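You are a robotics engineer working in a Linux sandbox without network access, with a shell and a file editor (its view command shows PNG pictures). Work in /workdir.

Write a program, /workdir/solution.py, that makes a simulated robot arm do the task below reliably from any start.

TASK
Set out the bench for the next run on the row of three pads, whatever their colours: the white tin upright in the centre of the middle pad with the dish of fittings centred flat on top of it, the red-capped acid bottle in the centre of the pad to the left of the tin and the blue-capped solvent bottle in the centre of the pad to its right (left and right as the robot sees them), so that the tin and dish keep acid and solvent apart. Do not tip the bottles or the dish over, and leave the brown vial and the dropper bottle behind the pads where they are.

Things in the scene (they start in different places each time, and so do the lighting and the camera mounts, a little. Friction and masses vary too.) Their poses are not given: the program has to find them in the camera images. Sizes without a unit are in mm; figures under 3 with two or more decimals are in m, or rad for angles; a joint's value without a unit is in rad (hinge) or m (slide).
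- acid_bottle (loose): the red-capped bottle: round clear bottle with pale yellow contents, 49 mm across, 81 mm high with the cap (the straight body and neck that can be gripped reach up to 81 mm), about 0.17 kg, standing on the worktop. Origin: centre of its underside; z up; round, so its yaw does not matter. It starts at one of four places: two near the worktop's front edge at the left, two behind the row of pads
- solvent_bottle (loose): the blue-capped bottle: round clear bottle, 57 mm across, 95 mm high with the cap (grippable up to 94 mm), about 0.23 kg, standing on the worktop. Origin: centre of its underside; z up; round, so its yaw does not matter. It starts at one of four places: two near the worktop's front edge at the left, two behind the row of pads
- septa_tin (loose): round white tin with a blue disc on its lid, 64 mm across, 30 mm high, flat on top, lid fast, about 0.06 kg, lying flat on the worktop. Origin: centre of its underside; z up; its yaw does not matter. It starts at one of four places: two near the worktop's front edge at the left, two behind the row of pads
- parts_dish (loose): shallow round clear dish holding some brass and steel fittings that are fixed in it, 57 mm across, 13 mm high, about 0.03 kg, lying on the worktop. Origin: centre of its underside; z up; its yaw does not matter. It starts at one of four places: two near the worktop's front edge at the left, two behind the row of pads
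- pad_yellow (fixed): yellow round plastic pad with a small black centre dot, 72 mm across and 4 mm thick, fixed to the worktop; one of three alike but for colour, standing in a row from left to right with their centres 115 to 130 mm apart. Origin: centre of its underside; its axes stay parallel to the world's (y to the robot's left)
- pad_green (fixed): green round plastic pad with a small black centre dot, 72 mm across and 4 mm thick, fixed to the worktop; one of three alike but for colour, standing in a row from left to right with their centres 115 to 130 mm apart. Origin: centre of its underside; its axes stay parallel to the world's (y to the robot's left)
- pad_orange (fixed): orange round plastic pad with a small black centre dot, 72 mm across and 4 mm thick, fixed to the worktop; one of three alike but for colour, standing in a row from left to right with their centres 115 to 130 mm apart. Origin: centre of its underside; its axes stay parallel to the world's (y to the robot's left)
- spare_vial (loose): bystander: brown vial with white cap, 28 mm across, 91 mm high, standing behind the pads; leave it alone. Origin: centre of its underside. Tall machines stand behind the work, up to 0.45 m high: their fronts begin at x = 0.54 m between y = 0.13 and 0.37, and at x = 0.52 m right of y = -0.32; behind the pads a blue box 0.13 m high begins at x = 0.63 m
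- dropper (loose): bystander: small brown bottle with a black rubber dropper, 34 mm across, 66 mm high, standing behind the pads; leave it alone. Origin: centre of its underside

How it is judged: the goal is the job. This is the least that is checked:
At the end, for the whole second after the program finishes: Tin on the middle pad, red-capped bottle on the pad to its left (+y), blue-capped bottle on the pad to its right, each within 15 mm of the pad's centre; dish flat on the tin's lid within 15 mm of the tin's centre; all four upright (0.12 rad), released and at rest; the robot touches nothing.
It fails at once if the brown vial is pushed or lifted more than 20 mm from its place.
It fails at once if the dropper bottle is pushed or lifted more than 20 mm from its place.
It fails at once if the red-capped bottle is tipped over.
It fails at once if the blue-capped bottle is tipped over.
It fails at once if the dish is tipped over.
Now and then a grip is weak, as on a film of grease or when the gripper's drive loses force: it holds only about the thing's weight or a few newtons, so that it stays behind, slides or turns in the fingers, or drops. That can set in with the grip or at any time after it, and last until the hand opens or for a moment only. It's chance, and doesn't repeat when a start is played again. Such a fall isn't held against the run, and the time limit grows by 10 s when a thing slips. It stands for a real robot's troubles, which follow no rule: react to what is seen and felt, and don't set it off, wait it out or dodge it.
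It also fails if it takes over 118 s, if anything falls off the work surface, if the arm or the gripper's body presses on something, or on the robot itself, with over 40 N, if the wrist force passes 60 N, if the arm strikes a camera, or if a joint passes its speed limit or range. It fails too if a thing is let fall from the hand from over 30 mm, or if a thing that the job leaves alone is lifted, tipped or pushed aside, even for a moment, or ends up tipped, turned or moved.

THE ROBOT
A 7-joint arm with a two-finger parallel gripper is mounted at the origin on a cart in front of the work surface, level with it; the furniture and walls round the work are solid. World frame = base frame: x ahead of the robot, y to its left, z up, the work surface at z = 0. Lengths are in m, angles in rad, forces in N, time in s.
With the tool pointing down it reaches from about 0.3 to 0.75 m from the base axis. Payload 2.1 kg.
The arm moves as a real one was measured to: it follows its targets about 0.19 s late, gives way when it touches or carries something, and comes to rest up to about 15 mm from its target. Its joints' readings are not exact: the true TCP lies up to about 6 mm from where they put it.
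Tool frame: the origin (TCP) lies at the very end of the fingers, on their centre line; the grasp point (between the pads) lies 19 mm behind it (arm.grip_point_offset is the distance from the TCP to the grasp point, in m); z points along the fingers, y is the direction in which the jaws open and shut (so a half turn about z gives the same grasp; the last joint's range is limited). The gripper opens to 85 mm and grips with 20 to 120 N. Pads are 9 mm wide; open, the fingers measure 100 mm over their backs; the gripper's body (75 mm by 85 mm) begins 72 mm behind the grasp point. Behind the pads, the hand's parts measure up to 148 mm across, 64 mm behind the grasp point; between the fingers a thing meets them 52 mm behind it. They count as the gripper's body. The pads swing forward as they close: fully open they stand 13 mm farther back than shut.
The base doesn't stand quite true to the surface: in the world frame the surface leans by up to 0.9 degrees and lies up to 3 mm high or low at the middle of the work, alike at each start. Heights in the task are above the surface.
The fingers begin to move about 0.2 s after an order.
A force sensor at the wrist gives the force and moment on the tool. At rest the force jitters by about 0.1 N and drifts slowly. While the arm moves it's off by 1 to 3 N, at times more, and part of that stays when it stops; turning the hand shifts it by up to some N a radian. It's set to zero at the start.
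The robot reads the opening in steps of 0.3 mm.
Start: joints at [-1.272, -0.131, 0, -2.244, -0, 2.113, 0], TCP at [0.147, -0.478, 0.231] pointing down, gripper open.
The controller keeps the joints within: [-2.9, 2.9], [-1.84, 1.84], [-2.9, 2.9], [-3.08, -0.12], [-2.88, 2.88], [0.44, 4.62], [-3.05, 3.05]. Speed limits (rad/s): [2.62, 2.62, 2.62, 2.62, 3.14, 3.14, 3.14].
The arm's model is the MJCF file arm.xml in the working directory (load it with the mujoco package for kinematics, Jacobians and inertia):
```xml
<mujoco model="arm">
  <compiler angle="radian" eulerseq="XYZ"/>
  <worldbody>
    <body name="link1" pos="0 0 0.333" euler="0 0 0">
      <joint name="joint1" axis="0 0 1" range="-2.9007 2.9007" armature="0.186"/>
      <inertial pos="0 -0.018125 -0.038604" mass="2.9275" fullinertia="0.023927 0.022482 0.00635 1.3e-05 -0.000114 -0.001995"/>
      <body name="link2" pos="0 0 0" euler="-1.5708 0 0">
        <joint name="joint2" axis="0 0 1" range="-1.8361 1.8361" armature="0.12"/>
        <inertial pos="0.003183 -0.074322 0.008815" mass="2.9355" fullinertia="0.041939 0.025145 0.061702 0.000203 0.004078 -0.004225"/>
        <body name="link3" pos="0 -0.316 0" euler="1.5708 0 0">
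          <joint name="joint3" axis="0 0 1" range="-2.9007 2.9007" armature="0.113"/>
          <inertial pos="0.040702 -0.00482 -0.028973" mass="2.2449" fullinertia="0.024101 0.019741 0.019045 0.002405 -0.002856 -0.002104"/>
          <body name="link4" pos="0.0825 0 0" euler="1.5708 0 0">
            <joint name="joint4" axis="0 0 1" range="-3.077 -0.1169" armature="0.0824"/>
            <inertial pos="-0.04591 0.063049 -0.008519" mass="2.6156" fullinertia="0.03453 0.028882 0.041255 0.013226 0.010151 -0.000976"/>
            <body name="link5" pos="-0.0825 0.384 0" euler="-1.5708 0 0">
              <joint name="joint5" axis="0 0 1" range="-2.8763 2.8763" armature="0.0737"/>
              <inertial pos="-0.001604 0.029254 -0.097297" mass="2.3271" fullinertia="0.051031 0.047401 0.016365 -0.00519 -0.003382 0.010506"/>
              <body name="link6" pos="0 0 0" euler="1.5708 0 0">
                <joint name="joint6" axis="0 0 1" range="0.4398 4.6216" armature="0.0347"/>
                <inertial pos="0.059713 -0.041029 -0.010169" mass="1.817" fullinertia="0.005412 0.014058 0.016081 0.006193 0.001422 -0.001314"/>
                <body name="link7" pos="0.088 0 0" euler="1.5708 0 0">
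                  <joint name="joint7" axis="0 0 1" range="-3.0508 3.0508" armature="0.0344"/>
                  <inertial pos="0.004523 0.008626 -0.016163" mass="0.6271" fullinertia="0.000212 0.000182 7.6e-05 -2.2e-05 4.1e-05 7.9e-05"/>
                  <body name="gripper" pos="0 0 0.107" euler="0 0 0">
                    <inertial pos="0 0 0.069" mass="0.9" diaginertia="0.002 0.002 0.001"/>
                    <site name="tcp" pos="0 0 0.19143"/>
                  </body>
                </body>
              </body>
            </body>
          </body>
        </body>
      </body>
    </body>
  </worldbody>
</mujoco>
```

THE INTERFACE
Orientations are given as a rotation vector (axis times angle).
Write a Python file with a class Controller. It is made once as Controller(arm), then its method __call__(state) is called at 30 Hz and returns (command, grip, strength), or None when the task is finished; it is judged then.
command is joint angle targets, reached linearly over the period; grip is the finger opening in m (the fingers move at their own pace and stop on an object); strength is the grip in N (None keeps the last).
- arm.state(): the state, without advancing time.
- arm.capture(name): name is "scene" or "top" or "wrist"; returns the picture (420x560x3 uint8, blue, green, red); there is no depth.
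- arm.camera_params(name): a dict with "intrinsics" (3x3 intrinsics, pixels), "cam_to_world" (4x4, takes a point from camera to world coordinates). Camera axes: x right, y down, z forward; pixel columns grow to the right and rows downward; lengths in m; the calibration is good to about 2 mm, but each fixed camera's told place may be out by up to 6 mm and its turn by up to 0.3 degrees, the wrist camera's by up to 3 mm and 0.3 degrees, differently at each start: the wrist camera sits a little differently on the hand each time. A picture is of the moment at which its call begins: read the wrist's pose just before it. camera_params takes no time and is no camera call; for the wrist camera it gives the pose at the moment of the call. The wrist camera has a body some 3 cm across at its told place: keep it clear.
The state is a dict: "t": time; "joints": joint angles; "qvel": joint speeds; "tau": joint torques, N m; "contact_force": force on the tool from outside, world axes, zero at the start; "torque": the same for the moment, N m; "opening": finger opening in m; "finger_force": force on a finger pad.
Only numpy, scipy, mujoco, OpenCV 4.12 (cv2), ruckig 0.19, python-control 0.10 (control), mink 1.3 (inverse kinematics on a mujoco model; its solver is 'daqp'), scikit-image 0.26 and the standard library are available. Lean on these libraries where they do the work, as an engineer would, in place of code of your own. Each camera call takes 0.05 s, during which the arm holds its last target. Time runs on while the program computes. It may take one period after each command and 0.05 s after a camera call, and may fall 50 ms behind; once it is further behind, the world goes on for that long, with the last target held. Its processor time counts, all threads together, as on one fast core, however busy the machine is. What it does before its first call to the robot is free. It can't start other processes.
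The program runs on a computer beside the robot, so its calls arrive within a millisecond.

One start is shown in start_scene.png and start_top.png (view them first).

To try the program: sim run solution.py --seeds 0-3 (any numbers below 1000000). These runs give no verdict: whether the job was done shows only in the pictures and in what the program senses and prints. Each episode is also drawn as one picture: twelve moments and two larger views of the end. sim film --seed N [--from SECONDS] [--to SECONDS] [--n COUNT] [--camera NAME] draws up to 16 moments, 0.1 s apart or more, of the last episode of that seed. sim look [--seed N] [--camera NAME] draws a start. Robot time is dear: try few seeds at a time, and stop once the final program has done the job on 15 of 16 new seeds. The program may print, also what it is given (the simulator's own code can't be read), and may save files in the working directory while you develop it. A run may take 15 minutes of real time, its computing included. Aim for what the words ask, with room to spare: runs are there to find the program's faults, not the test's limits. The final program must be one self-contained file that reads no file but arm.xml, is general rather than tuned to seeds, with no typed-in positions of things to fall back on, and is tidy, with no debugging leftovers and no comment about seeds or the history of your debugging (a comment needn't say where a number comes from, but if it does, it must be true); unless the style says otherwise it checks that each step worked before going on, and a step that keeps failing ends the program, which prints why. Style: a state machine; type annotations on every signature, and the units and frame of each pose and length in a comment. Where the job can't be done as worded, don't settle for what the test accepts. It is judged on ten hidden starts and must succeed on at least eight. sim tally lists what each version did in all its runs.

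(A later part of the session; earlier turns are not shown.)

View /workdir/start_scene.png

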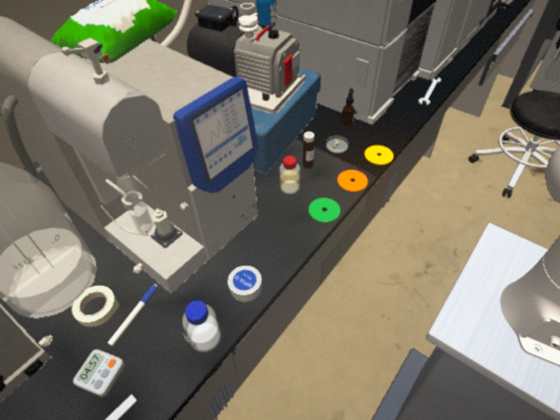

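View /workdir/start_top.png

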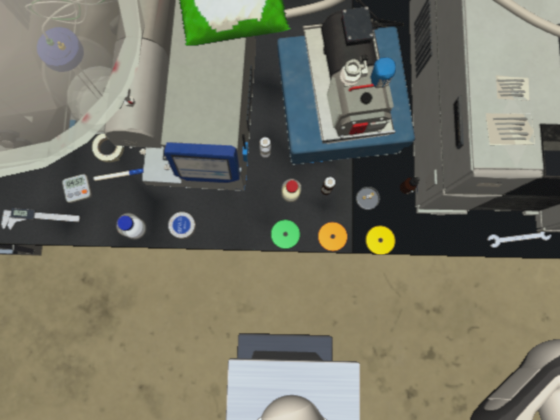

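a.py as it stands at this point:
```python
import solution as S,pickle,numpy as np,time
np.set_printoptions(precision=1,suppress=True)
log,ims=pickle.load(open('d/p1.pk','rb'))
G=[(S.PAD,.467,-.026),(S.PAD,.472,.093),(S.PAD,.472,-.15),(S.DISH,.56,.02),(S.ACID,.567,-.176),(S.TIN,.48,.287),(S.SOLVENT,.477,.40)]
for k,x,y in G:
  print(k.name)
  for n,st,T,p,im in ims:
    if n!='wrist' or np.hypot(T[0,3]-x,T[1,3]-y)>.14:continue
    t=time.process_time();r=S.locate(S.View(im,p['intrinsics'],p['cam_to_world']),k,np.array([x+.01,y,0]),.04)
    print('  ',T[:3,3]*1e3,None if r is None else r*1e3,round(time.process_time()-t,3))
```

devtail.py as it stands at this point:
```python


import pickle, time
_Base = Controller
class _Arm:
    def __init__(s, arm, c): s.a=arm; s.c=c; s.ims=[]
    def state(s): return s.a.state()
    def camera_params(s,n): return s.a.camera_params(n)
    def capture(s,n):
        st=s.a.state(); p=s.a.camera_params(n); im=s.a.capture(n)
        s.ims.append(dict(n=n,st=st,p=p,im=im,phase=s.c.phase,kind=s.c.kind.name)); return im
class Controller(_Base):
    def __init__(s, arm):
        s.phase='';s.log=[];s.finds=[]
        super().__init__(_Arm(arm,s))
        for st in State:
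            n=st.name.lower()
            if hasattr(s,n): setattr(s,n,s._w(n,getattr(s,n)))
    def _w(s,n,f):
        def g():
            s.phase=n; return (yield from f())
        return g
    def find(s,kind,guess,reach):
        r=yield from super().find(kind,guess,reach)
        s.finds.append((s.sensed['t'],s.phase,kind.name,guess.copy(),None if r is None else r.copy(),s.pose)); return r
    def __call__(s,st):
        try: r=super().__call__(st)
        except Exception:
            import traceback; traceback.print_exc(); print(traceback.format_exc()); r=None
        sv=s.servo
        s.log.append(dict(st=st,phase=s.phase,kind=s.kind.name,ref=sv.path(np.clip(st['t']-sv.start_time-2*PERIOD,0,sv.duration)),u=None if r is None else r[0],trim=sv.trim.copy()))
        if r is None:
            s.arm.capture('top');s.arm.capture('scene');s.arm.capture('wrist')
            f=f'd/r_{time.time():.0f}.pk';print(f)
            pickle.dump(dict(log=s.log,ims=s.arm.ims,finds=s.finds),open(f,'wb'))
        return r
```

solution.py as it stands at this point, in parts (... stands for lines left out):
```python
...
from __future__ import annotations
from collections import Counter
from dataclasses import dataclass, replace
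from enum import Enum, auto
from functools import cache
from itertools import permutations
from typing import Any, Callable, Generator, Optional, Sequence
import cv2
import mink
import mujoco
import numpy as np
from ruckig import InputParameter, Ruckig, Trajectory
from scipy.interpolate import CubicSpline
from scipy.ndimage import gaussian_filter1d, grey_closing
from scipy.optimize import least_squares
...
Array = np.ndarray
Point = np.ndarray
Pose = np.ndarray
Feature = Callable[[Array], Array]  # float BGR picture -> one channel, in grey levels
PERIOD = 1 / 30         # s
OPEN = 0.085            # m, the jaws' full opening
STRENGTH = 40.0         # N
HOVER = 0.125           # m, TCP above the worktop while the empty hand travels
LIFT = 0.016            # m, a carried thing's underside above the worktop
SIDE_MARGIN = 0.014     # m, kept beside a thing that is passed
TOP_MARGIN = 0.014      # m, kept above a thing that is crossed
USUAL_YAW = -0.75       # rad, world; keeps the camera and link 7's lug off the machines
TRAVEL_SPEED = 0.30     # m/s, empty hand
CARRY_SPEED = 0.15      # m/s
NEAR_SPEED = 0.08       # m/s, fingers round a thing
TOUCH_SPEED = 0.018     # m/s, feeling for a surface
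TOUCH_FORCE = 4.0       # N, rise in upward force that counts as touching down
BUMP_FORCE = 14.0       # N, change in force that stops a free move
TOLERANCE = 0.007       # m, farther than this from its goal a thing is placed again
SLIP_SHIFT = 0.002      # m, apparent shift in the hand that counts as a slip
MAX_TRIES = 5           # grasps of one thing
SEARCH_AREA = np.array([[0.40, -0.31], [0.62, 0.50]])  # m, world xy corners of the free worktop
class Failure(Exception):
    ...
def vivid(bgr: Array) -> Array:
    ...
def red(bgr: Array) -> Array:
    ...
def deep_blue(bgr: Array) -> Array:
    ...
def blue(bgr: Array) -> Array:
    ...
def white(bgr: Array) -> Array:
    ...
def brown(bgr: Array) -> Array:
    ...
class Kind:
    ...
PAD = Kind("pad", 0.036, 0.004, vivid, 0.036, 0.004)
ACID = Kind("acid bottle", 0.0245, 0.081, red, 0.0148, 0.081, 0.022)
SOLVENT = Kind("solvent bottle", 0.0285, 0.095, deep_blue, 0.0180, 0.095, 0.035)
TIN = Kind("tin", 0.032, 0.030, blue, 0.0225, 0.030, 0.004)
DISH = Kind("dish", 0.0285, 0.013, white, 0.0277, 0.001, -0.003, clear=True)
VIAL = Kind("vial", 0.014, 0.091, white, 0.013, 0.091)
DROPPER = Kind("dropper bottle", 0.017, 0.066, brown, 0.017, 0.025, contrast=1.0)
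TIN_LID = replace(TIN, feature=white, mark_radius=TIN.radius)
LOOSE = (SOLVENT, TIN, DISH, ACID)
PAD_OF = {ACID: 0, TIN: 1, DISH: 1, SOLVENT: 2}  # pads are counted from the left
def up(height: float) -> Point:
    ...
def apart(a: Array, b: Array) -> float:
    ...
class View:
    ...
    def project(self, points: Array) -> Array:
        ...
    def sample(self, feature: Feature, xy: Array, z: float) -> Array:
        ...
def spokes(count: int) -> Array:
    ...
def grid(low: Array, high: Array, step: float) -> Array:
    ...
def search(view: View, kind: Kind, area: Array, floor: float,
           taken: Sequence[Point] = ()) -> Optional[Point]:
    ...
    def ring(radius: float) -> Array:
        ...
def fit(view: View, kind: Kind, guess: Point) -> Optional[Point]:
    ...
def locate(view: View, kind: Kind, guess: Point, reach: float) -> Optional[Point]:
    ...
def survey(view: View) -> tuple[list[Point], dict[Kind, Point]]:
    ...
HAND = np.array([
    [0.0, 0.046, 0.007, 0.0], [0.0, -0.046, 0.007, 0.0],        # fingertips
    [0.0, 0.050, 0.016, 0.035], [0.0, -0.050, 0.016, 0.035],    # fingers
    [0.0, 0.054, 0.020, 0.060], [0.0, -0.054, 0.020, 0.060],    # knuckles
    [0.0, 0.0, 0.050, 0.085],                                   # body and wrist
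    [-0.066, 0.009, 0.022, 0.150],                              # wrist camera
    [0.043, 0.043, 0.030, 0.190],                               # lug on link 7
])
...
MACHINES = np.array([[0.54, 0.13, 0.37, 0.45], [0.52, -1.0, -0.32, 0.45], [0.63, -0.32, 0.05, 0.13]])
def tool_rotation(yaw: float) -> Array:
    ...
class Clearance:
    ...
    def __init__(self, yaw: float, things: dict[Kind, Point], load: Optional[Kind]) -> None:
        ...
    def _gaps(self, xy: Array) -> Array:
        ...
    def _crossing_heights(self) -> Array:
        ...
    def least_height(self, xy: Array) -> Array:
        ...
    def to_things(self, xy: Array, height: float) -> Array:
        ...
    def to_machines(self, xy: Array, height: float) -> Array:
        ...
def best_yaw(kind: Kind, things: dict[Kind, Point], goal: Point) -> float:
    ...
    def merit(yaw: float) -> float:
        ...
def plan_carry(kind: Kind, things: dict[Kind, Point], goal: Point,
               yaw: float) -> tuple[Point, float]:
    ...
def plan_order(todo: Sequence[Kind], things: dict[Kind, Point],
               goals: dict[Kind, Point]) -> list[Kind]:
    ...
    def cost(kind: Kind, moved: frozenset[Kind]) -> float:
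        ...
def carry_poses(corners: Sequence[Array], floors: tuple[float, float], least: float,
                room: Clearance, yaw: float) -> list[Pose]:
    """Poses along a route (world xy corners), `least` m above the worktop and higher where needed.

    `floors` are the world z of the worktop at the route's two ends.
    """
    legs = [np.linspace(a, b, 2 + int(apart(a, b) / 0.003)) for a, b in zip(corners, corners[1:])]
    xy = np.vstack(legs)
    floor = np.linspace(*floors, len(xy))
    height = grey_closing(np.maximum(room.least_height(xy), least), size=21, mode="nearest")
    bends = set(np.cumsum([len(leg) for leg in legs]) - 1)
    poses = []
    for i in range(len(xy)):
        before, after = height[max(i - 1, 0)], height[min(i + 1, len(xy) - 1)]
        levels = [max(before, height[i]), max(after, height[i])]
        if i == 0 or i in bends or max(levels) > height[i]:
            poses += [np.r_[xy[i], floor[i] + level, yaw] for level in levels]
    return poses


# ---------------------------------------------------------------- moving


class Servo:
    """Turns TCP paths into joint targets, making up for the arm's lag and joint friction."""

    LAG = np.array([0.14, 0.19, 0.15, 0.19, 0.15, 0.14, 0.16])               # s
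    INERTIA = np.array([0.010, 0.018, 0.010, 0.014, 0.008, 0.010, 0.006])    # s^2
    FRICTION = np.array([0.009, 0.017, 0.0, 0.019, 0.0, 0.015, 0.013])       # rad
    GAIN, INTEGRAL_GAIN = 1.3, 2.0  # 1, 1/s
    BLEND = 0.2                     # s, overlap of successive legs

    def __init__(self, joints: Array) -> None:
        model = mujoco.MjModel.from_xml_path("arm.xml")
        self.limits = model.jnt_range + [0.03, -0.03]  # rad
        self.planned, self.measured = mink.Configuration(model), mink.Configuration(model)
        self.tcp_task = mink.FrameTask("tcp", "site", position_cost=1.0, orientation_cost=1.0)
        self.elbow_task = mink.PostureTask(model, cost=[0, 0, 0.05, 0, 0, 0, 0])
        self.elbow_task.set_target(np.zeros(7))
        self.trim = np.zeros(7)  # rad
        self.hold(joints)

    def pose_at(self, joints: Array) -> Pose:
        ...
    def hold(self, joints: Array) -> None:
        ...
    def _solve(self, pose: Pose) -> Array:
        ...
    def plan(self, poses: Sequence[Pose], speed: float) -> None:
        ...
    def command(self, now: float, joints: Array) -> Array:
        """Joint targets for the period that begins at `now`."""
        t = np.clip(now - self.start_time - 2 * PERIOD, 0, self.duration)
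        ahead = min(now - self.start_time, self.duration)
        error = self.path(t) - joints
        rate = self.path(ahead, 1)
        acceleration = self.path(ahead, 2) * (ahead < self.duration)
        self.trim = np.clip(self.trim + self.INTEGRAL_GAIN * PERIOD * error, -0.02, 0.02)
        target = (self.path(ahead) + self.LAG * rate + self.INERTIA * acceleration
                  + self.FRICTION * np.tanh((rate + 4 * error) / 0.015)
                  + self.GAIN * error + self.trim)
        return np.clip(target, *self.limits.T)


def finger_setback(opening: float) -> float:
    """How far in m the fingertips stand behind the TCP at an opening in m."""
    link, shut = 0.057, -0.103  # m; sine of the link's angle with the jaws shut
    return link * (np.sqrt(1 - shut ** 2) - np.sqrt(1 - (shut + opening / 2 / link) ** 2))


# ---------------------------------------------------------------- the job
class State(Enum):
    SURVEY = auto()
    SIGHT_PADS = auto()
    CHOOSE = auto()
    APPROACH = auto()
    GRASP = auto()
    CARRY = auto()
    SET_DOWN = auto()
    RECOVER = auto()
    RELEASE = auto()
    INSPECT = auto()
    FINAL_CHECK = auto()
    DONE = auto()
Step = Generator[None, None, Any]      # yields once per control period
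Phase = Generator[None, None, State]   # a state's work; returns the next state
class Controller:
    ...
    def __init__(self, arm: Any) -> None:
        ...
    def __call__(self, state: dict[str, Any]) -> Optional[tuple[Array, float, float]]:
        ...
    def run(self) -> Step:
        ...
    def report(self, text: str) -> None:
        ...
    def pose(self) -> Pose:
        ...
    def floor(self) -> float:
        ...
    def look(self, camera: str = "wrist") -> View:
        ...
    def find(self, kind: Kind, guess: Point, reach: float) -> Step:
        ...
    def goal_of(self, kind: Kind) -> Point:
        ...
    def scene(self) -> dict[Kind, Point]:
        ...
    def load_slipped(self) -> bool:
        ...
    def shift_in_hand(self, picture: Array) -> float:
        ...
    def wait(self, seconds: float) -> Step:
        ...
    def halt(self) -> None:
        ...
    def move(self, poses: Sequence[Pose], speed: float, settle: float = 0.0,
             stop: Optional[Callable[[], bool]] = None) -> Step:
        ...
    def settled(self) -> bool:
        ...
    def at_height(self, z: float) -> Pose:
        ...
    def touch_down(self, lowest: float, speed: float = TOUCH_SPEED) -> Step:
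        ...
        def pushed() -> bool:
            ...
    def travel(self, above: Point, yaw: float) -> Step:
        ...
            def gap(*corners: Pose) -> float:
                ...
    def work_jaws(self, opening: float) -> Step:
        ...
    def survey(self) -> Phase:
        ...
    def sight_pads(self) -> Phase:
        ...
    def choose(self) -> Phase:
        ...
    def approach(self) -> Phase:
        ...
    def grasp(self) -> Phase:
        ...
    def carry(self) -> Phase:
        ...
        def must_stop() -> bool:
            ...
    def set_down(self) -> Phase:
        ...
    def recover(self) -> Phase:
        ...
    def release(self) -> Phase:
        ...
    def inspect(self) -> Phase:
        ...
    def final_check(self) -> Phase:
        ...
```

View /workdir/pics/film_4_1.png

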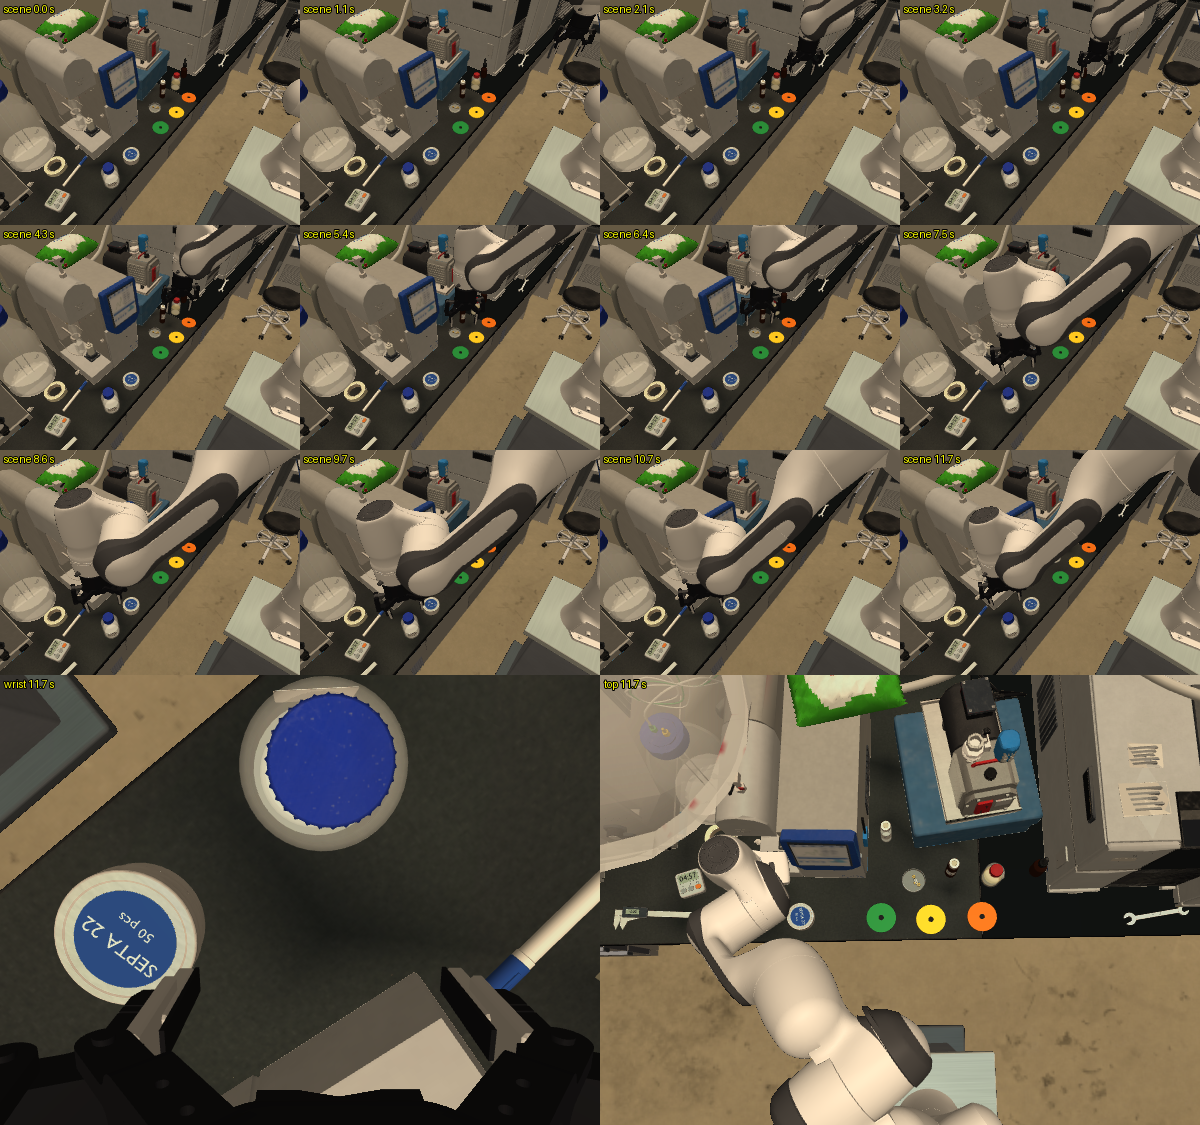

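```bash
cd /workdir; sed -i 's/^        sv=s.servo/        if st["t"]>STOP: r=None\n        sv=s.servo/; s/^import pickle, time/import pickle, time\nSTOP=999/' devtail.py; cat solution.py devtail.py | sed 's/STOP=999/STOP=10.6/' > dev.py; sim run dev.py --seeds 1
cat > plot.py <<'E'
import pickle,sys,glob,numpy as np,cv2,mujoco
import matplotlib; matplotlib.use('Agg'); import matplotlib.pyplot as plt
np.set_printoptions(precision=1,suppress=True,linewidth=200)
f=sorted(glob.glob('d/r_*'))[int(sys.argv[1]) if len(sys.argv)>1 else -1];D=pickle.load(open(f,'rb'));log=D['log']
for t,ph,k,g,r,p in D['finds']: print(f'{t:.1f}',ph,k,'guess',g*1e3,'found',None if r is None else r*1e3,'pose',p*1e3)
if len(sys.argv)>2: log=[l for l in log if float(sys.argv[2])<l['st']['t']<float(sys.argv[3])]
m=mujoco.MjModel.from_xml_path('arm.xml');d=mujoco.MjData(m)
def fk(q):
    d.qpos[:]=q;mujoco.mj_kinematics(m,d);return d.site_xpos[0].copy()
g=lambda k:np.array([l['st'][k] for l in log]);t=g('t');q=g('joints');qr=np.array([l['ref'] for l in log])
P=np.array([fk(x) for x in q]);Pd=np.array([fk(x) for x in qr])
f,a=plt.subplots(6,1,figsize=(22,16),sharex=True)
a[0].plot(t,P[:,2]*1e3);a[1].plot(t,(P-Pd)*1e3);a[2].plot(t,(qr-q)*1e3);a[2].legend(list('1234567'));a[3].plot(t,g('contact_force'));a[4].plot(t,g('opening')*1e3,t,g('finger_force'));a[5].plot(t,g('qvel'))
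for i in range(1,len(log)):
    if log[i]['phase']!=log[i-1]['phase']:
        for x in a:x.axvline(t[i],c='k',lw=.4)
        a[0].text(t[i],140,log[i]['phase']+' '+log[i]['kind'][:4],rotation=90)
for x in a:x.grid()
plt.tight_layout();plt.savefig('m.png',dpi=85)
E
python plot.py
```

View /workdir/m.png

```text
seed 1: ran (12.07 s, 0.05 s of it while the program computed)
  peaks (forces smoothed over 0.04 s; joint_speed as a share of its limit): {'wrist_N': 7.35, 'joint_speed': 0.33}
  printed:
    d/r_1799219520.pk
seed 1 drawn, picture: /workdir/pics/film_5_1.png
1 run
2.9 sight_pads pad guess [ 463. -136.    0.] found [ 468.8 -151.6   -2.6] pose [ 451.  -134.4  115.9 -751.6]
4.5 sight_pads pad guess [464.3 -27.1  -2.6] found [465.6 -26.7  -2.3] pose [ 456.7  -27.6  112.  -752.3]
6.1 sight_pads pad guess [471.6  91.8  -2.3] found [473.   94.5  -0.6] pose [ 480.9   92.2  120.  -753. ]
8.3 approach solvent bottle guess [470.1 397.   -1.8] found [472.4 398.4   1.9] pose [ 485.1  401.8  135.3 -608.4]
9.6 approach solvent bottle guess [472.4 398.4   1.9] found [472.9 397.2   1.3] pose [ 457.6  409.   125.1 -584. ]
```

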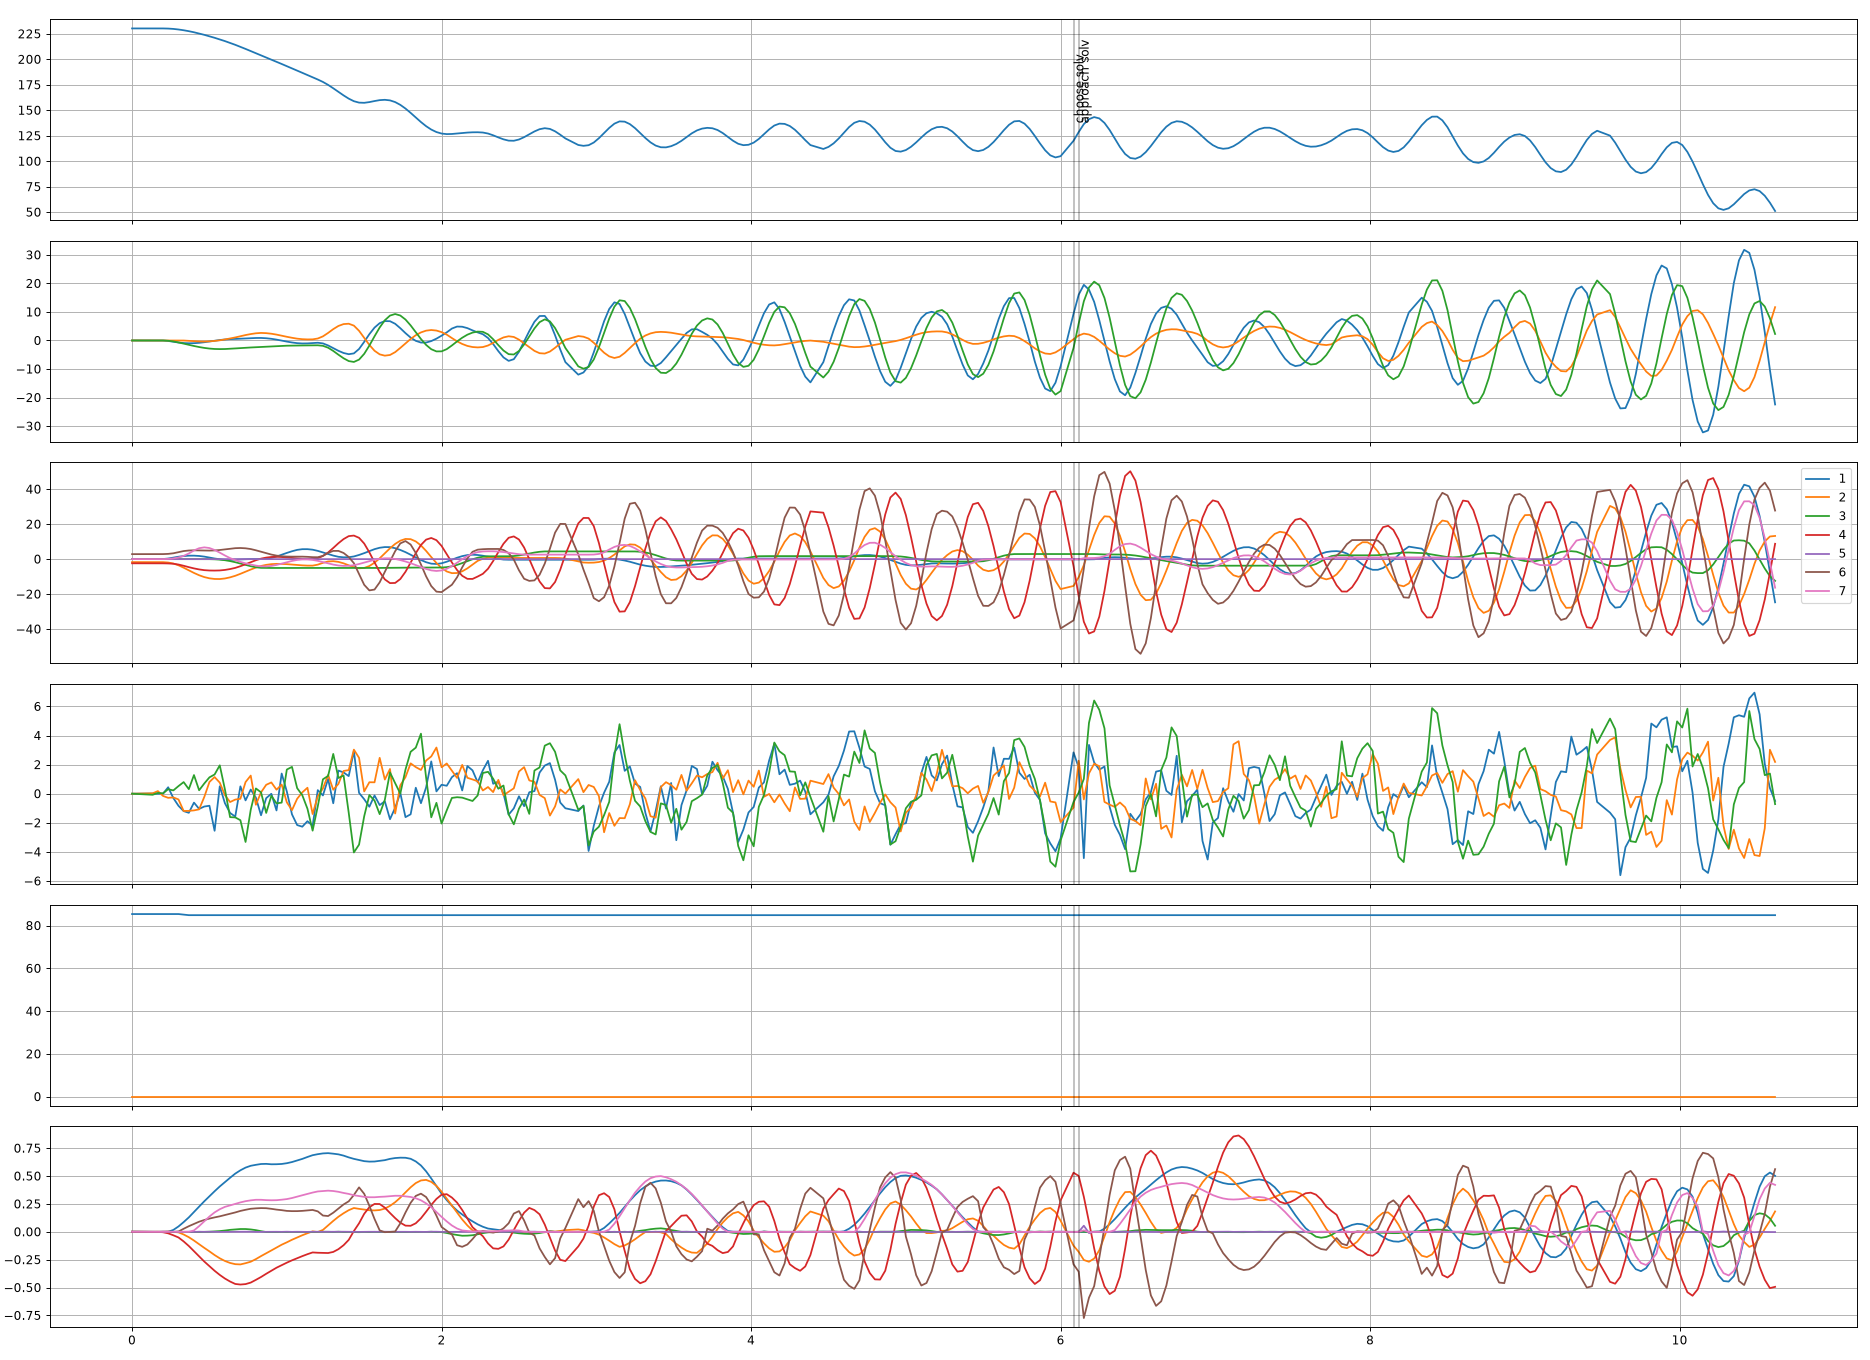

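```bash
cd /workdir; cat > ident.py <<'E'
import pickle,glob,numpy as np,mujoco
np.set_printoptions(precision=2,suppress=True,linewidth=200)
m=mujoco.MjModel.from_xml_path('arm.xml');d=mujoco.MjData(m)
log,_=pickle.load(open('d/p1.pk','rb'));A=([l[0] for l in log],np.array([l[2]+l[3] for l in log]))
log=pickle.load(open(sorted(glob.glob('d/r_*'))[0],'rb'))['log'][:-1];B=([l['st'] for l in log],np.array([l['u'] for l in log]))
def prep(sts,u):
    g=lambda k:np.array([s[k] for s in sts]);t=g('t');q=g('joints');v=g('qvel');tau=g('tau');a=np.gradient(v,t,axis=0)
    J=[];G=[];Ma=[]
    for i in range(len(t)):
        d.qpos[:]=q[i];d.qvel[:]=v[i];mujoco.mj_forward(m,d);j=np.zeros((6,7));mujoco.mj_jacSite(m,d,j[:3],j[3:],0)
        p=d.xpos[-1];mujoco.mj_jac(m,d,j[:3],j[3:],p,m.nbody-1)
        J.append(j);G.append(d.qfrc_bias.copy());r=np.zeros(7);mujoco.mj_mulM(m,d,r,a[i]);Ma.append(r)
    # command timeline: reached at next state time
    return t,q,v,tau-np.array(G),np.array(J),np.array(Ma),u
P=[prep(*A),prep(*B)]
for delay in (0,.01,.02,.03,.04,.05,.06,.08):
    X=[];Y=[]
    for t,q,v,tau,J,Ma,u in P:
        ud=np.array([np.interp(t[:-1]-delay,t[1:],u[:-1,j]) for j in range(7)]).T
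        for i in range(5,len(t)-1):
            if t[i]-t[i-4]>.14:continue
            e=ud[i]-q[i];Jp=J[i,:3].T@J[i,:3];Jr=J[i,3:].T@J[i,3:]
            X.append(np.c_[np.diag(e),-np.diag(v[i]),Jp@e,Jr@e,-Jp@v[i],-Jr@v[i],np.eye(7)]);Y.append(tau[i])
    X=np.vstack(X);Y=np.concatenate(Y);c=np.linalg.lstsq(X,Y)[0];print(delay,c,(X@c-Y).reshape(-1,7).std(0))
v=np.vstack([p[2] for p in P]);f=np.vstack([p[3]-p[5] for p in P])
for j in range(7):
    k=abs(v[:,j])>.02
    if k.sum()>5:
        X=np.c_[np.sign(v[k,j]),v[k,j],np.ones(k.sum())];c=np.linalg.lstsq(X,f[k,j])[0];print(j+1,c,(X@c-f[k,j]).std())
E
python ident.py
```

```text
0 [ 24.96  33.89 117.3    7.64  49.94  15.57  10.56   8.49   7.92   0.38   1.49  21.85  -0.97   1.91 219.23  -5.76  11.35  -1.45  -0.26  -0.35  -0.56   0.29   0.03   0.14   0.08] [0.76 0.81 0.77 0.88 0.2  0.4  0.32]
0.01 [ 26.32  34.23 111.74   8.52  43.09  16.26  11.01   8.27   8.01   2.06   1.77  17.17  -0.52   1.92 240.91  -3.53  14.07  -0.95  -0.25  -0.27  -0.54   0.25   0.03   0.12   0.08] [0.68 0.74 0.71 0.81 0.17 0.37 0.28]
0.02 [ 28.16  34.2  104.38   9.81  39.67  17.05  11.4    7.99   8.04   3.5    2.14  12.46  -0.03   1.91 264.24  -0.86  17.22  -0.42  -0.25  -0.19  -0.5    0.21   0.02   0.1    0.07] [0.59 0.67 0.63 0.73 0.14 0.34 0.23]
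0.03 [ 30.75  33.82  94.94  11.65  46.17  18.    11.74   7.66   8.02   4.48   2.63   8.2    0.48   1.89 288.25   2.01  20.81   0.1   -0.24  -0.11  -0.44   0.16   0.02   0.08   0.06] [0.49 0.61 0.52 0.65 0.11 0.31 0.19]
0.04 [ 32.39  32.87  85.07  14.06  39.54  19.35  11.6    7.15   7.92   5.28   3.26   3.94   1.01   1.78 319.99   5.72  24.78   0.71  -0.22  -0.01  -0.39   0.11   0.01   0.05   0.05] [0.39 0.51 0.42 0.55 0.08 0.25 0.13]
0.05 [ 33.48  31.04  73.3   17.52  28.79  21.    10.8    6.42   7.71   5.77   4.11  -0.06   1.56   1.56 359.78  10.29  29.54   1.39  -0.21   0.09  -0.33   0.05   0.     0.02   0.03] [0.28 0.37 0.31 0.39 0.04 0.18 0.07]
0.06 [ 35.25  28.75  58.51  22.5   40.89  22.86   9.62   5.54   7.48   5.33   5.27  -2.78   2.04   1.31 402.56  14.65  35.18   1.94  -0.2    0.2   -0.24  -0.01  -0.    -0.02   0.02] [0.16 0.19 0.17 0.2  0.01 0.08 0.02]
0.08 [ 37.17  25.14  27.99  36.08 134.11  26.29   6.78   3.27   7.62   3.41   8.15  -3.78   2.28   0.81 510.22  20.72  47.71   2.39  -0.16   0.47  -0.05  -0.12   0.01  -0.08   0.01] [0.23 0.37 0.3  0.42 0.06 0.17 0.06]
1 [0.7  0.16 0.07] 0.2954258756102878
2 [ 0.89 -0.05 -0.94] 0.5582533546849336
3 [0.65 2.6  0.15] 0.35515236116850435
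4 [0.74 0.72 0.44] 0.6394148152748041
6 [0.56 0.33 0.18] 0.21977846037182736
7 [ 0.39  0.05 -0.01] 0.016455395378296937
```

```bash
cd /workdir; sed -i 's/for delay in .*/for delay in (.0625,.065,.0667,.07):/' ident.py; python ident.py | head -4
cat > plant.py <<'E'
import mujoco,numpy as np
class Plant:
    Kq=np.array([36,28,50,25,35,24,9.]);Dq=np.array([5,7.5,5,6,3,2.1,1.2]);Kx=np.array([425]*3+[16]*3);Dx=np.array([38]*3+[2.1]*3)
    def __init__(s,q,fs=1.,delay=.065):
        s.m=mujoco.MjModel.from_xml_path('arm.xml');s.m.opt.timestep=1/600;s.m.opt.gravity[:]=0
        s.m.dof_frictionloss[:]=np.array([.7,1.0,.75,.85,.7,.58,.39])*fs;s.m.dof_solimp[:,:2]=.999;s.m.dof_solref[:,0]=.004
        s.d=mujoco.MjData(s.m);s.d.qpos[:]=q;s.buf=[np.array(q)]*int(delay*600);s.u=np.array(q);s.J=np.zeros((6,7));mujoco.mj_forward(s.m,s.d)
    def run(s,u,n):
        u0=s.u
        for i in range(n):
            s.buf.append(u0+(u-u0)*(i+1)/n);e=s.buf.pop(0)-s.d.qpos;v=s.d.qvel;J=s.J
            mujoco.mj_jacBody(s.m,s.d,J[:3],J[3:],s.m.nbody-1)
            s.d.qfrc_applied[:]=s.Kq*e-s.Dq*v+J.T@(s.Kx*(J@e)-s.Dx*(J@v))+np.array([0,.7,0,-.2,0,-.1,0])+s.d.qfrc_bias
            mujoco.mj_step(s.m,s.d)
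        s.u=u
if __name__=='__main__':
    import pickle
    log,_=pickle.load(open('d/p1.pk','rb'));p=Plant(log[0][0]['joints']);E=[]
    for a,b in zip(log,log[1:]):
        p.run(a[2]+a[3],20);n=round((b[0]['t']-a[0]['t'])*600)-20
        if n>0:p.run(p.u,n)
        E.append(p.d.qpos-b[0]['joints'])
    print(np.std(E,0)*1e3,np.mean(E,0)*1e3)
E
python plant.py
```

```text
0.0625 [ 35.86  28.2   54.38  24.01  49.56  23.34   9.3    5.3    7.44   5.02   5.61  -3.2    2.15   1.24 413.23  15.59  36.69   2.04  -0.19   0.23  -0.22  -0.03  -0.    -0.02   0.02] [0.14 0.15 0.15 0.16 0.01 0.06 0.01]
0.065 [ 36.56  27.7   50.12  25.63  61.03  23.82   9.     5.06   7.42   4.62   5.97  -3.51   2.24   1.18 423.65  16.44  38.22   2.12  -0.19   0.26  -0.19  -0.04  -0.    -0.03   0.02] [0.12 0.12 0.13 0.13 0.02 0.04 0.01]
0.0667 [ 37.08  27.4   47.18  26.78  70.42  24.15   8.8    4.89   7.42   4.29   6.22  -3.65   2.29   1.14 430.55  16.95  39.26   2.16  -0.18   0.28  -0.17  -0.04   0.    -0.04   0.02] [0.12 0.12 0.13 0.13 0.02 0.04 0.01]
0.07 [ 36.99  26.72  42.75  28.82  80.32  24.77   8.3    4.51   7.42   4.22   6.66  -3.85   2.33   1.05 449.8   18.03  41.28   2.25  -0.18   0.32  -0.14  -0.07   0.    -0.05   0.02] [0.13 0.16 0.16 0.18 0.03 0.06 0.03]
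[1.61593185 1.25225705 1.64890444 1.4704341  0.00576001 1.4583945
 1.20615898] [ 1.47261181 -2.92638077  0.20741964 -0.25577214  0.00478159 -0.01308685
  0.25101635]
```

```bash
cd /workdir; python - <<'E'
s=open('solution.py').read()
a=s.index("    LAG = ");b=s.index("    def __init__(self, joints")
s=s[:a]+'''    # The arm's own impedance control and its friction, fitted to logged joint torques.
    JOINT_STIFFNESS = np.diag([36.0, 28.0, 50.0, 25.0, 35.0, 24.0, 9.0])  # N m/rad
    JOINT_DAMPING = np.diag([5.0, 7.5, 5.0, 6.0, 3.0, 2.1, 1.2])          # N m s/rad
    TOOL_STIFFNESS = np.diag([425.0] * 3 + [16.0] * 3)                    # N/m, N m/rad
    TOOL_DAMPING = np.diag([38.0] * 3 + [2.1] * 3)                        # N s/m, N m s/rad
    FRICTION = np.array([0.7, 1.0, 0.75, 0.85, 0.7, 0.58, 0.39])          # N m
    DELAY = 0.1                     # s, from a target's order to its effect
    GAIN, INTEGRAL_GAIN = 0.5, 2.0  # 1, 1/s
    CREEP, FS, CS = 0.002, 0.9, 0.5
    BLEND = 0.2                     # s, overlap of successive legs

'''+s[b:]
a=s.index("        t = np.clip(now - self.start_time");b=s.index("def finger_setback")
s=s[:a]+'''        ahead = min(now - self.start_time, self.duration)
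        error = self.path(np.clip(now - self.start_time - self.DELAY, 0, self.duration)) - joints
        self.trim = np.clip(self.trim + self.INTEGRAL_GAIN * PERIOD * error, -0.03, 0.03)
        rate = self.path(ahead, 1)
        acceleration = self.path(ahead, 2) * (ahead < self.duration)
        self.measured.update(joints)
        jacobian = self.measured.get_frame_jacobian("gripper", "body")
        stiffness = self.JOINT_STIFFNESS + jacobian.T @ self.TOOL_STIFFNESS @ jacobian
        damping = self.JOINT_DAMPING + jacobian.T @ self.TOOL_DAMPING @ jacobian
        sliding = np.tanh(rate / 0.005)
        sticking = (1 - np.abs(sliding)) * np.tanh(error / self.CREEP)
        torque = (self.measured.get_inertia_matrix() @ acceleration + damping @ rate
                  + self.FRICTION * (self.FS * sliding + self.CS * sticking))
        target = self.path(ahead) + np.linalg.solve(stiffness, torque) + self.GAIN * error + self.trim
        return np.clip(target, *self.limits.T)


'''+s[b:]
open('solution.py','w').write(s)
E
cat > tune.py <<'E'
import solution as S,numpy as np,itertools,sys
from plant import Plant
from multiprocessing import Pool
q0=np.array([-1.272,-.131,0,-2.244,0,2.113,0])
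M=[([[.46,-.14,.125,-.75]],.3,0),([[.465,-.02,.125,-.75]],.3,0),([[.47,.4,.125,-.6]],.3,0),([[.474,.397,.125,-.6],[.474,.397,.04,-.6]],.15,0),([[.472,.398,.04,-.6],[.472,.398,0,-.6]],.08,0),([[.472,.398,.016,-.6]],.08,1),([[.472,.36,.016,-.6],[.472,.36,.1,-.6],[.472,.24,.1,-.6],[.472,.24,.016,-.6],[.465,-.02,.016,-.6]],.15,1),([[.465,-.02,0,-.6]],.018,0),([[.465,-.02,.125,-.6]],.15,0),([[.56,-.16,.125,-1.]],.3,0),([[.562,-.157,.125,-1.],[.562,-.157,.02,-1.]],.15,0)]
def sim(par,fs=1,delay=.065,trace=False):
    sv=S.Servo(q0);sv.__dict__.update(par);p=Plant(q0,fs,delay);t=0;peak=[];fin=[];T=[];vel=[]
    for poses,v,cap in M:
        sv.plan(np.array(poses),v);sv.start_time=t;k=0;pk=0
        while t<sv.start_time+sv.duration+.4:
            k+=1
            if cap and k%4==0: p.run(p.u,30);t+=.05
            p.run(sv.command(t,p.d.qpos.copy()),20);t+=1/30
            e=(sv.pose_at(p.d.qpos)-sv.pose_at(sv.path(np.clip(t-sv.start_time-sv.DELAY,0,sv.duration))))[:3]*1e3;pk=max(pk,np.linalg.norm(e[[0,2]]));T.append([t,*e])
        peak.append(pk);fin.append(np.linalg.norm(e));vel.append(abs(p.d.qvel).max())
    return np.array(T) if trace else (np.mean(peak),np.max(peak),np.mean(fin),np.max(fin),np.max(vel))
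def job(c):
    par=dict(zip(('GAIN','INTEGRAL_GAIN','FS','CS','CREEP'),c));return c,np.r_[sim(par),sim(par,.7,.075),sim(par,1.3)]
if __name__=='__main__':
    np.set_printoptions(precision=2,suppress=True,linewidth=200)
    R=Pool(4).map(job,list(itertools.product((0,.4,.8),(1,2,3.5),(.8,1.),(0,.4,.7),(.002,))))
    for c,r in sorted(R,key=lambda x:x[1][[2,7,12]].sum()+.3*x[1][[0,5,10]].sum())[:25]:print(c,r)
E
OMP_NUM_THREADS=1 python tune.py
```

```text
(0.8, 1, 1.0, 0.7, 0.002) [0.89 1.9  0.59 0.92 0.   1.66 2.31 0.52 0.82 0.   1.81 2.75 1.12 1.34 0.  ]
(0.8, 2, 1.0, 0.7, 0.002) [0.99 1.87 0.58 0.92 0.   1.72 2.46 0.6  1.04 0.   2.04 2.76 0.95 1.28 0.  ]
(0.8, 3.5, 1.0, 0.4, 0.002) [1.29 2.11 0.57 0.93 0.   1.97 3.03 0.54 0.97 0.02 2.36 3.1  0.9  1.29 0.  ]
(0.4, 3.5, 1.0, 0.7, 0.002) [1.3  2.   0.58 1.03 0.   2.01 2.57 0.57 1.17 0.01 2.4  3.75 0.87 1.31 0.02]
(0.8, 2, 1.0, 0.4, 0.002) [1.01 1.87 0.6  0.94 0.   1.84 2.8  0.62 1.39 0.01 2.09 2.75 1.03 1.38 0.01]
(0.4, 2, 1.0, 0.7, 0.002) [1.05 2.06 0.71 1.39 0.   1.88 2.4  0.44 0.64 0.01 2.25 3.   1.09 1.62 0.  ]
(0.8, 3.5, 1.0, 0.7, 0.002) [1.21 1.83 0.54 0.88 0.   1.96 2.73 0.78 1.26 0.   2.3  3.49 0.89 1.27 0.01]
(0.8, 2, 0.8, 0.7, 0.002) [1.54 2.3  0.72 1.01 0.   1.18 2.42 0.58 0.98 0.   2.91 4.08 0.93 1.6  0.01]
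(0.8, 1, 1.0, 0.4, 0.002) [0.9  1.9  0.62 0.94 0.   1.71 2.83 0.83 1.62 0.01 1.85 2.84 1.17 1.39 0.  ]
(0.4, 1, 1.0, 0.7, 0.002) [0.98 2.11 0.69 1.41 0.   1.75 2.51 0.49 0.92 0.01 2.   3.18 1.38 2.24 0.  ]
(0.4, 3.5, 0.8, 0.7, 0.002) [1.83 2.8  0.7  1.15 0.01 1.38 2.28 0.5  0.7  0.01 3.2  4.54 0.86 1.46 0.01]
(0.8, 3.5, 0.8, 0.7, 0.002) [1.81 2.58 0.7  1.13 0.01 1.31 2.44 0.56 0.93 0.01 3.12 4.45 0.95 1.74 0.02]
(0.4, 3.5, 1.0, 0.4, 0.002) [1.37 2.03 0.64 1.36 0.01 2.19 3.03 0.58 1.33 0.03 2.47 3.56 1.06 2.42 0.02]
(0.8, 1, 0.8, 0.7, 0.002) [1.35 2.15 0.87 1.16 0.   1.11 2.38 0.63 1.02 0.   2.69 4.19 1.23 2.15 0.01]
(0.8, 3.5, 1.0, 0, 0.002) [1.32 2.15 0.58 0.96 0.   2.45 3.72 0.94 2.25 0.03 2.45 3.13 0.96 1.65 0.01]
(0.4, 2, 1.0, 0.4, 0.002) [1.1  2.06 0.73 1.56 0.   2.07 3.1  0.8  1.98 0.02 2.34 3.07 1.19 1.88 0.01]
(0.8, 3.5, 0.8, 0.4, 0.002) [1.87 2.51 0.74 1.11 0.   1.34 2.52 0.67 1.61 0.01 3.19 4.28 1.07 1.6  0.01]
(0.4, 2, 0.8, 0.7, 0.002) [1.65 2.41 0.87 1.11 0.01 1.23 2.37 0.69 0.92 0.01 3.22 4.38 1.02 1.88 0.01]
(0, 3.5, 1.0, 0.7, 0.002) [1.59 2.25 0.91 1.19 0.01 2.14 3.01 0.67 1.26 0.03 2.48 4.27 1.03 1.78 0.03]
(0, 2, 1.0, 0.7, 0.002) [1.19 2.37 0.94 1.63 0.   2.13 3.21 0.63 0.99 0.02 2.64 3.63 1.15 2.4  0.01]
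(0, 3.5, 0.8, 0.7, 0.002) [1.89 3.12 0.8  1.18 0.01 1.55 2.57 0.59 0.95 0.02 3.29 4.98 1.12 1.99 0.04]
(0.8, 2, 0.8, 0.4, 0.002) [1.58 2.24 0.82 1.18 0.   1.17 2.46 0.8  1.4  0.   3.06 3.94 1.23 1.61 0.01]
(0.8, 2, 1.0, 0, 0.002) [1.04 1.87 0.62 0.95 0.   2.18 3.59 1.31 3.36 0.01 2.15 2.76 1.08 1.46 0.  ]
(0.4, 3.5, 0.8, 0.4, 0.002) [1.95 3.02 0.83 1.53 0.01 1.41 2.28 0.78 1.85 0.01 3.31 4.5  1.   2.32 0.03]
(0.8, 1, 1.0, 0, 0.002) [0.91 1.9  0.64 0.95 0.   1.94 3.17 1.41 3.01 0.   1.89 2.9  1.21 1.51 0.  ]
```

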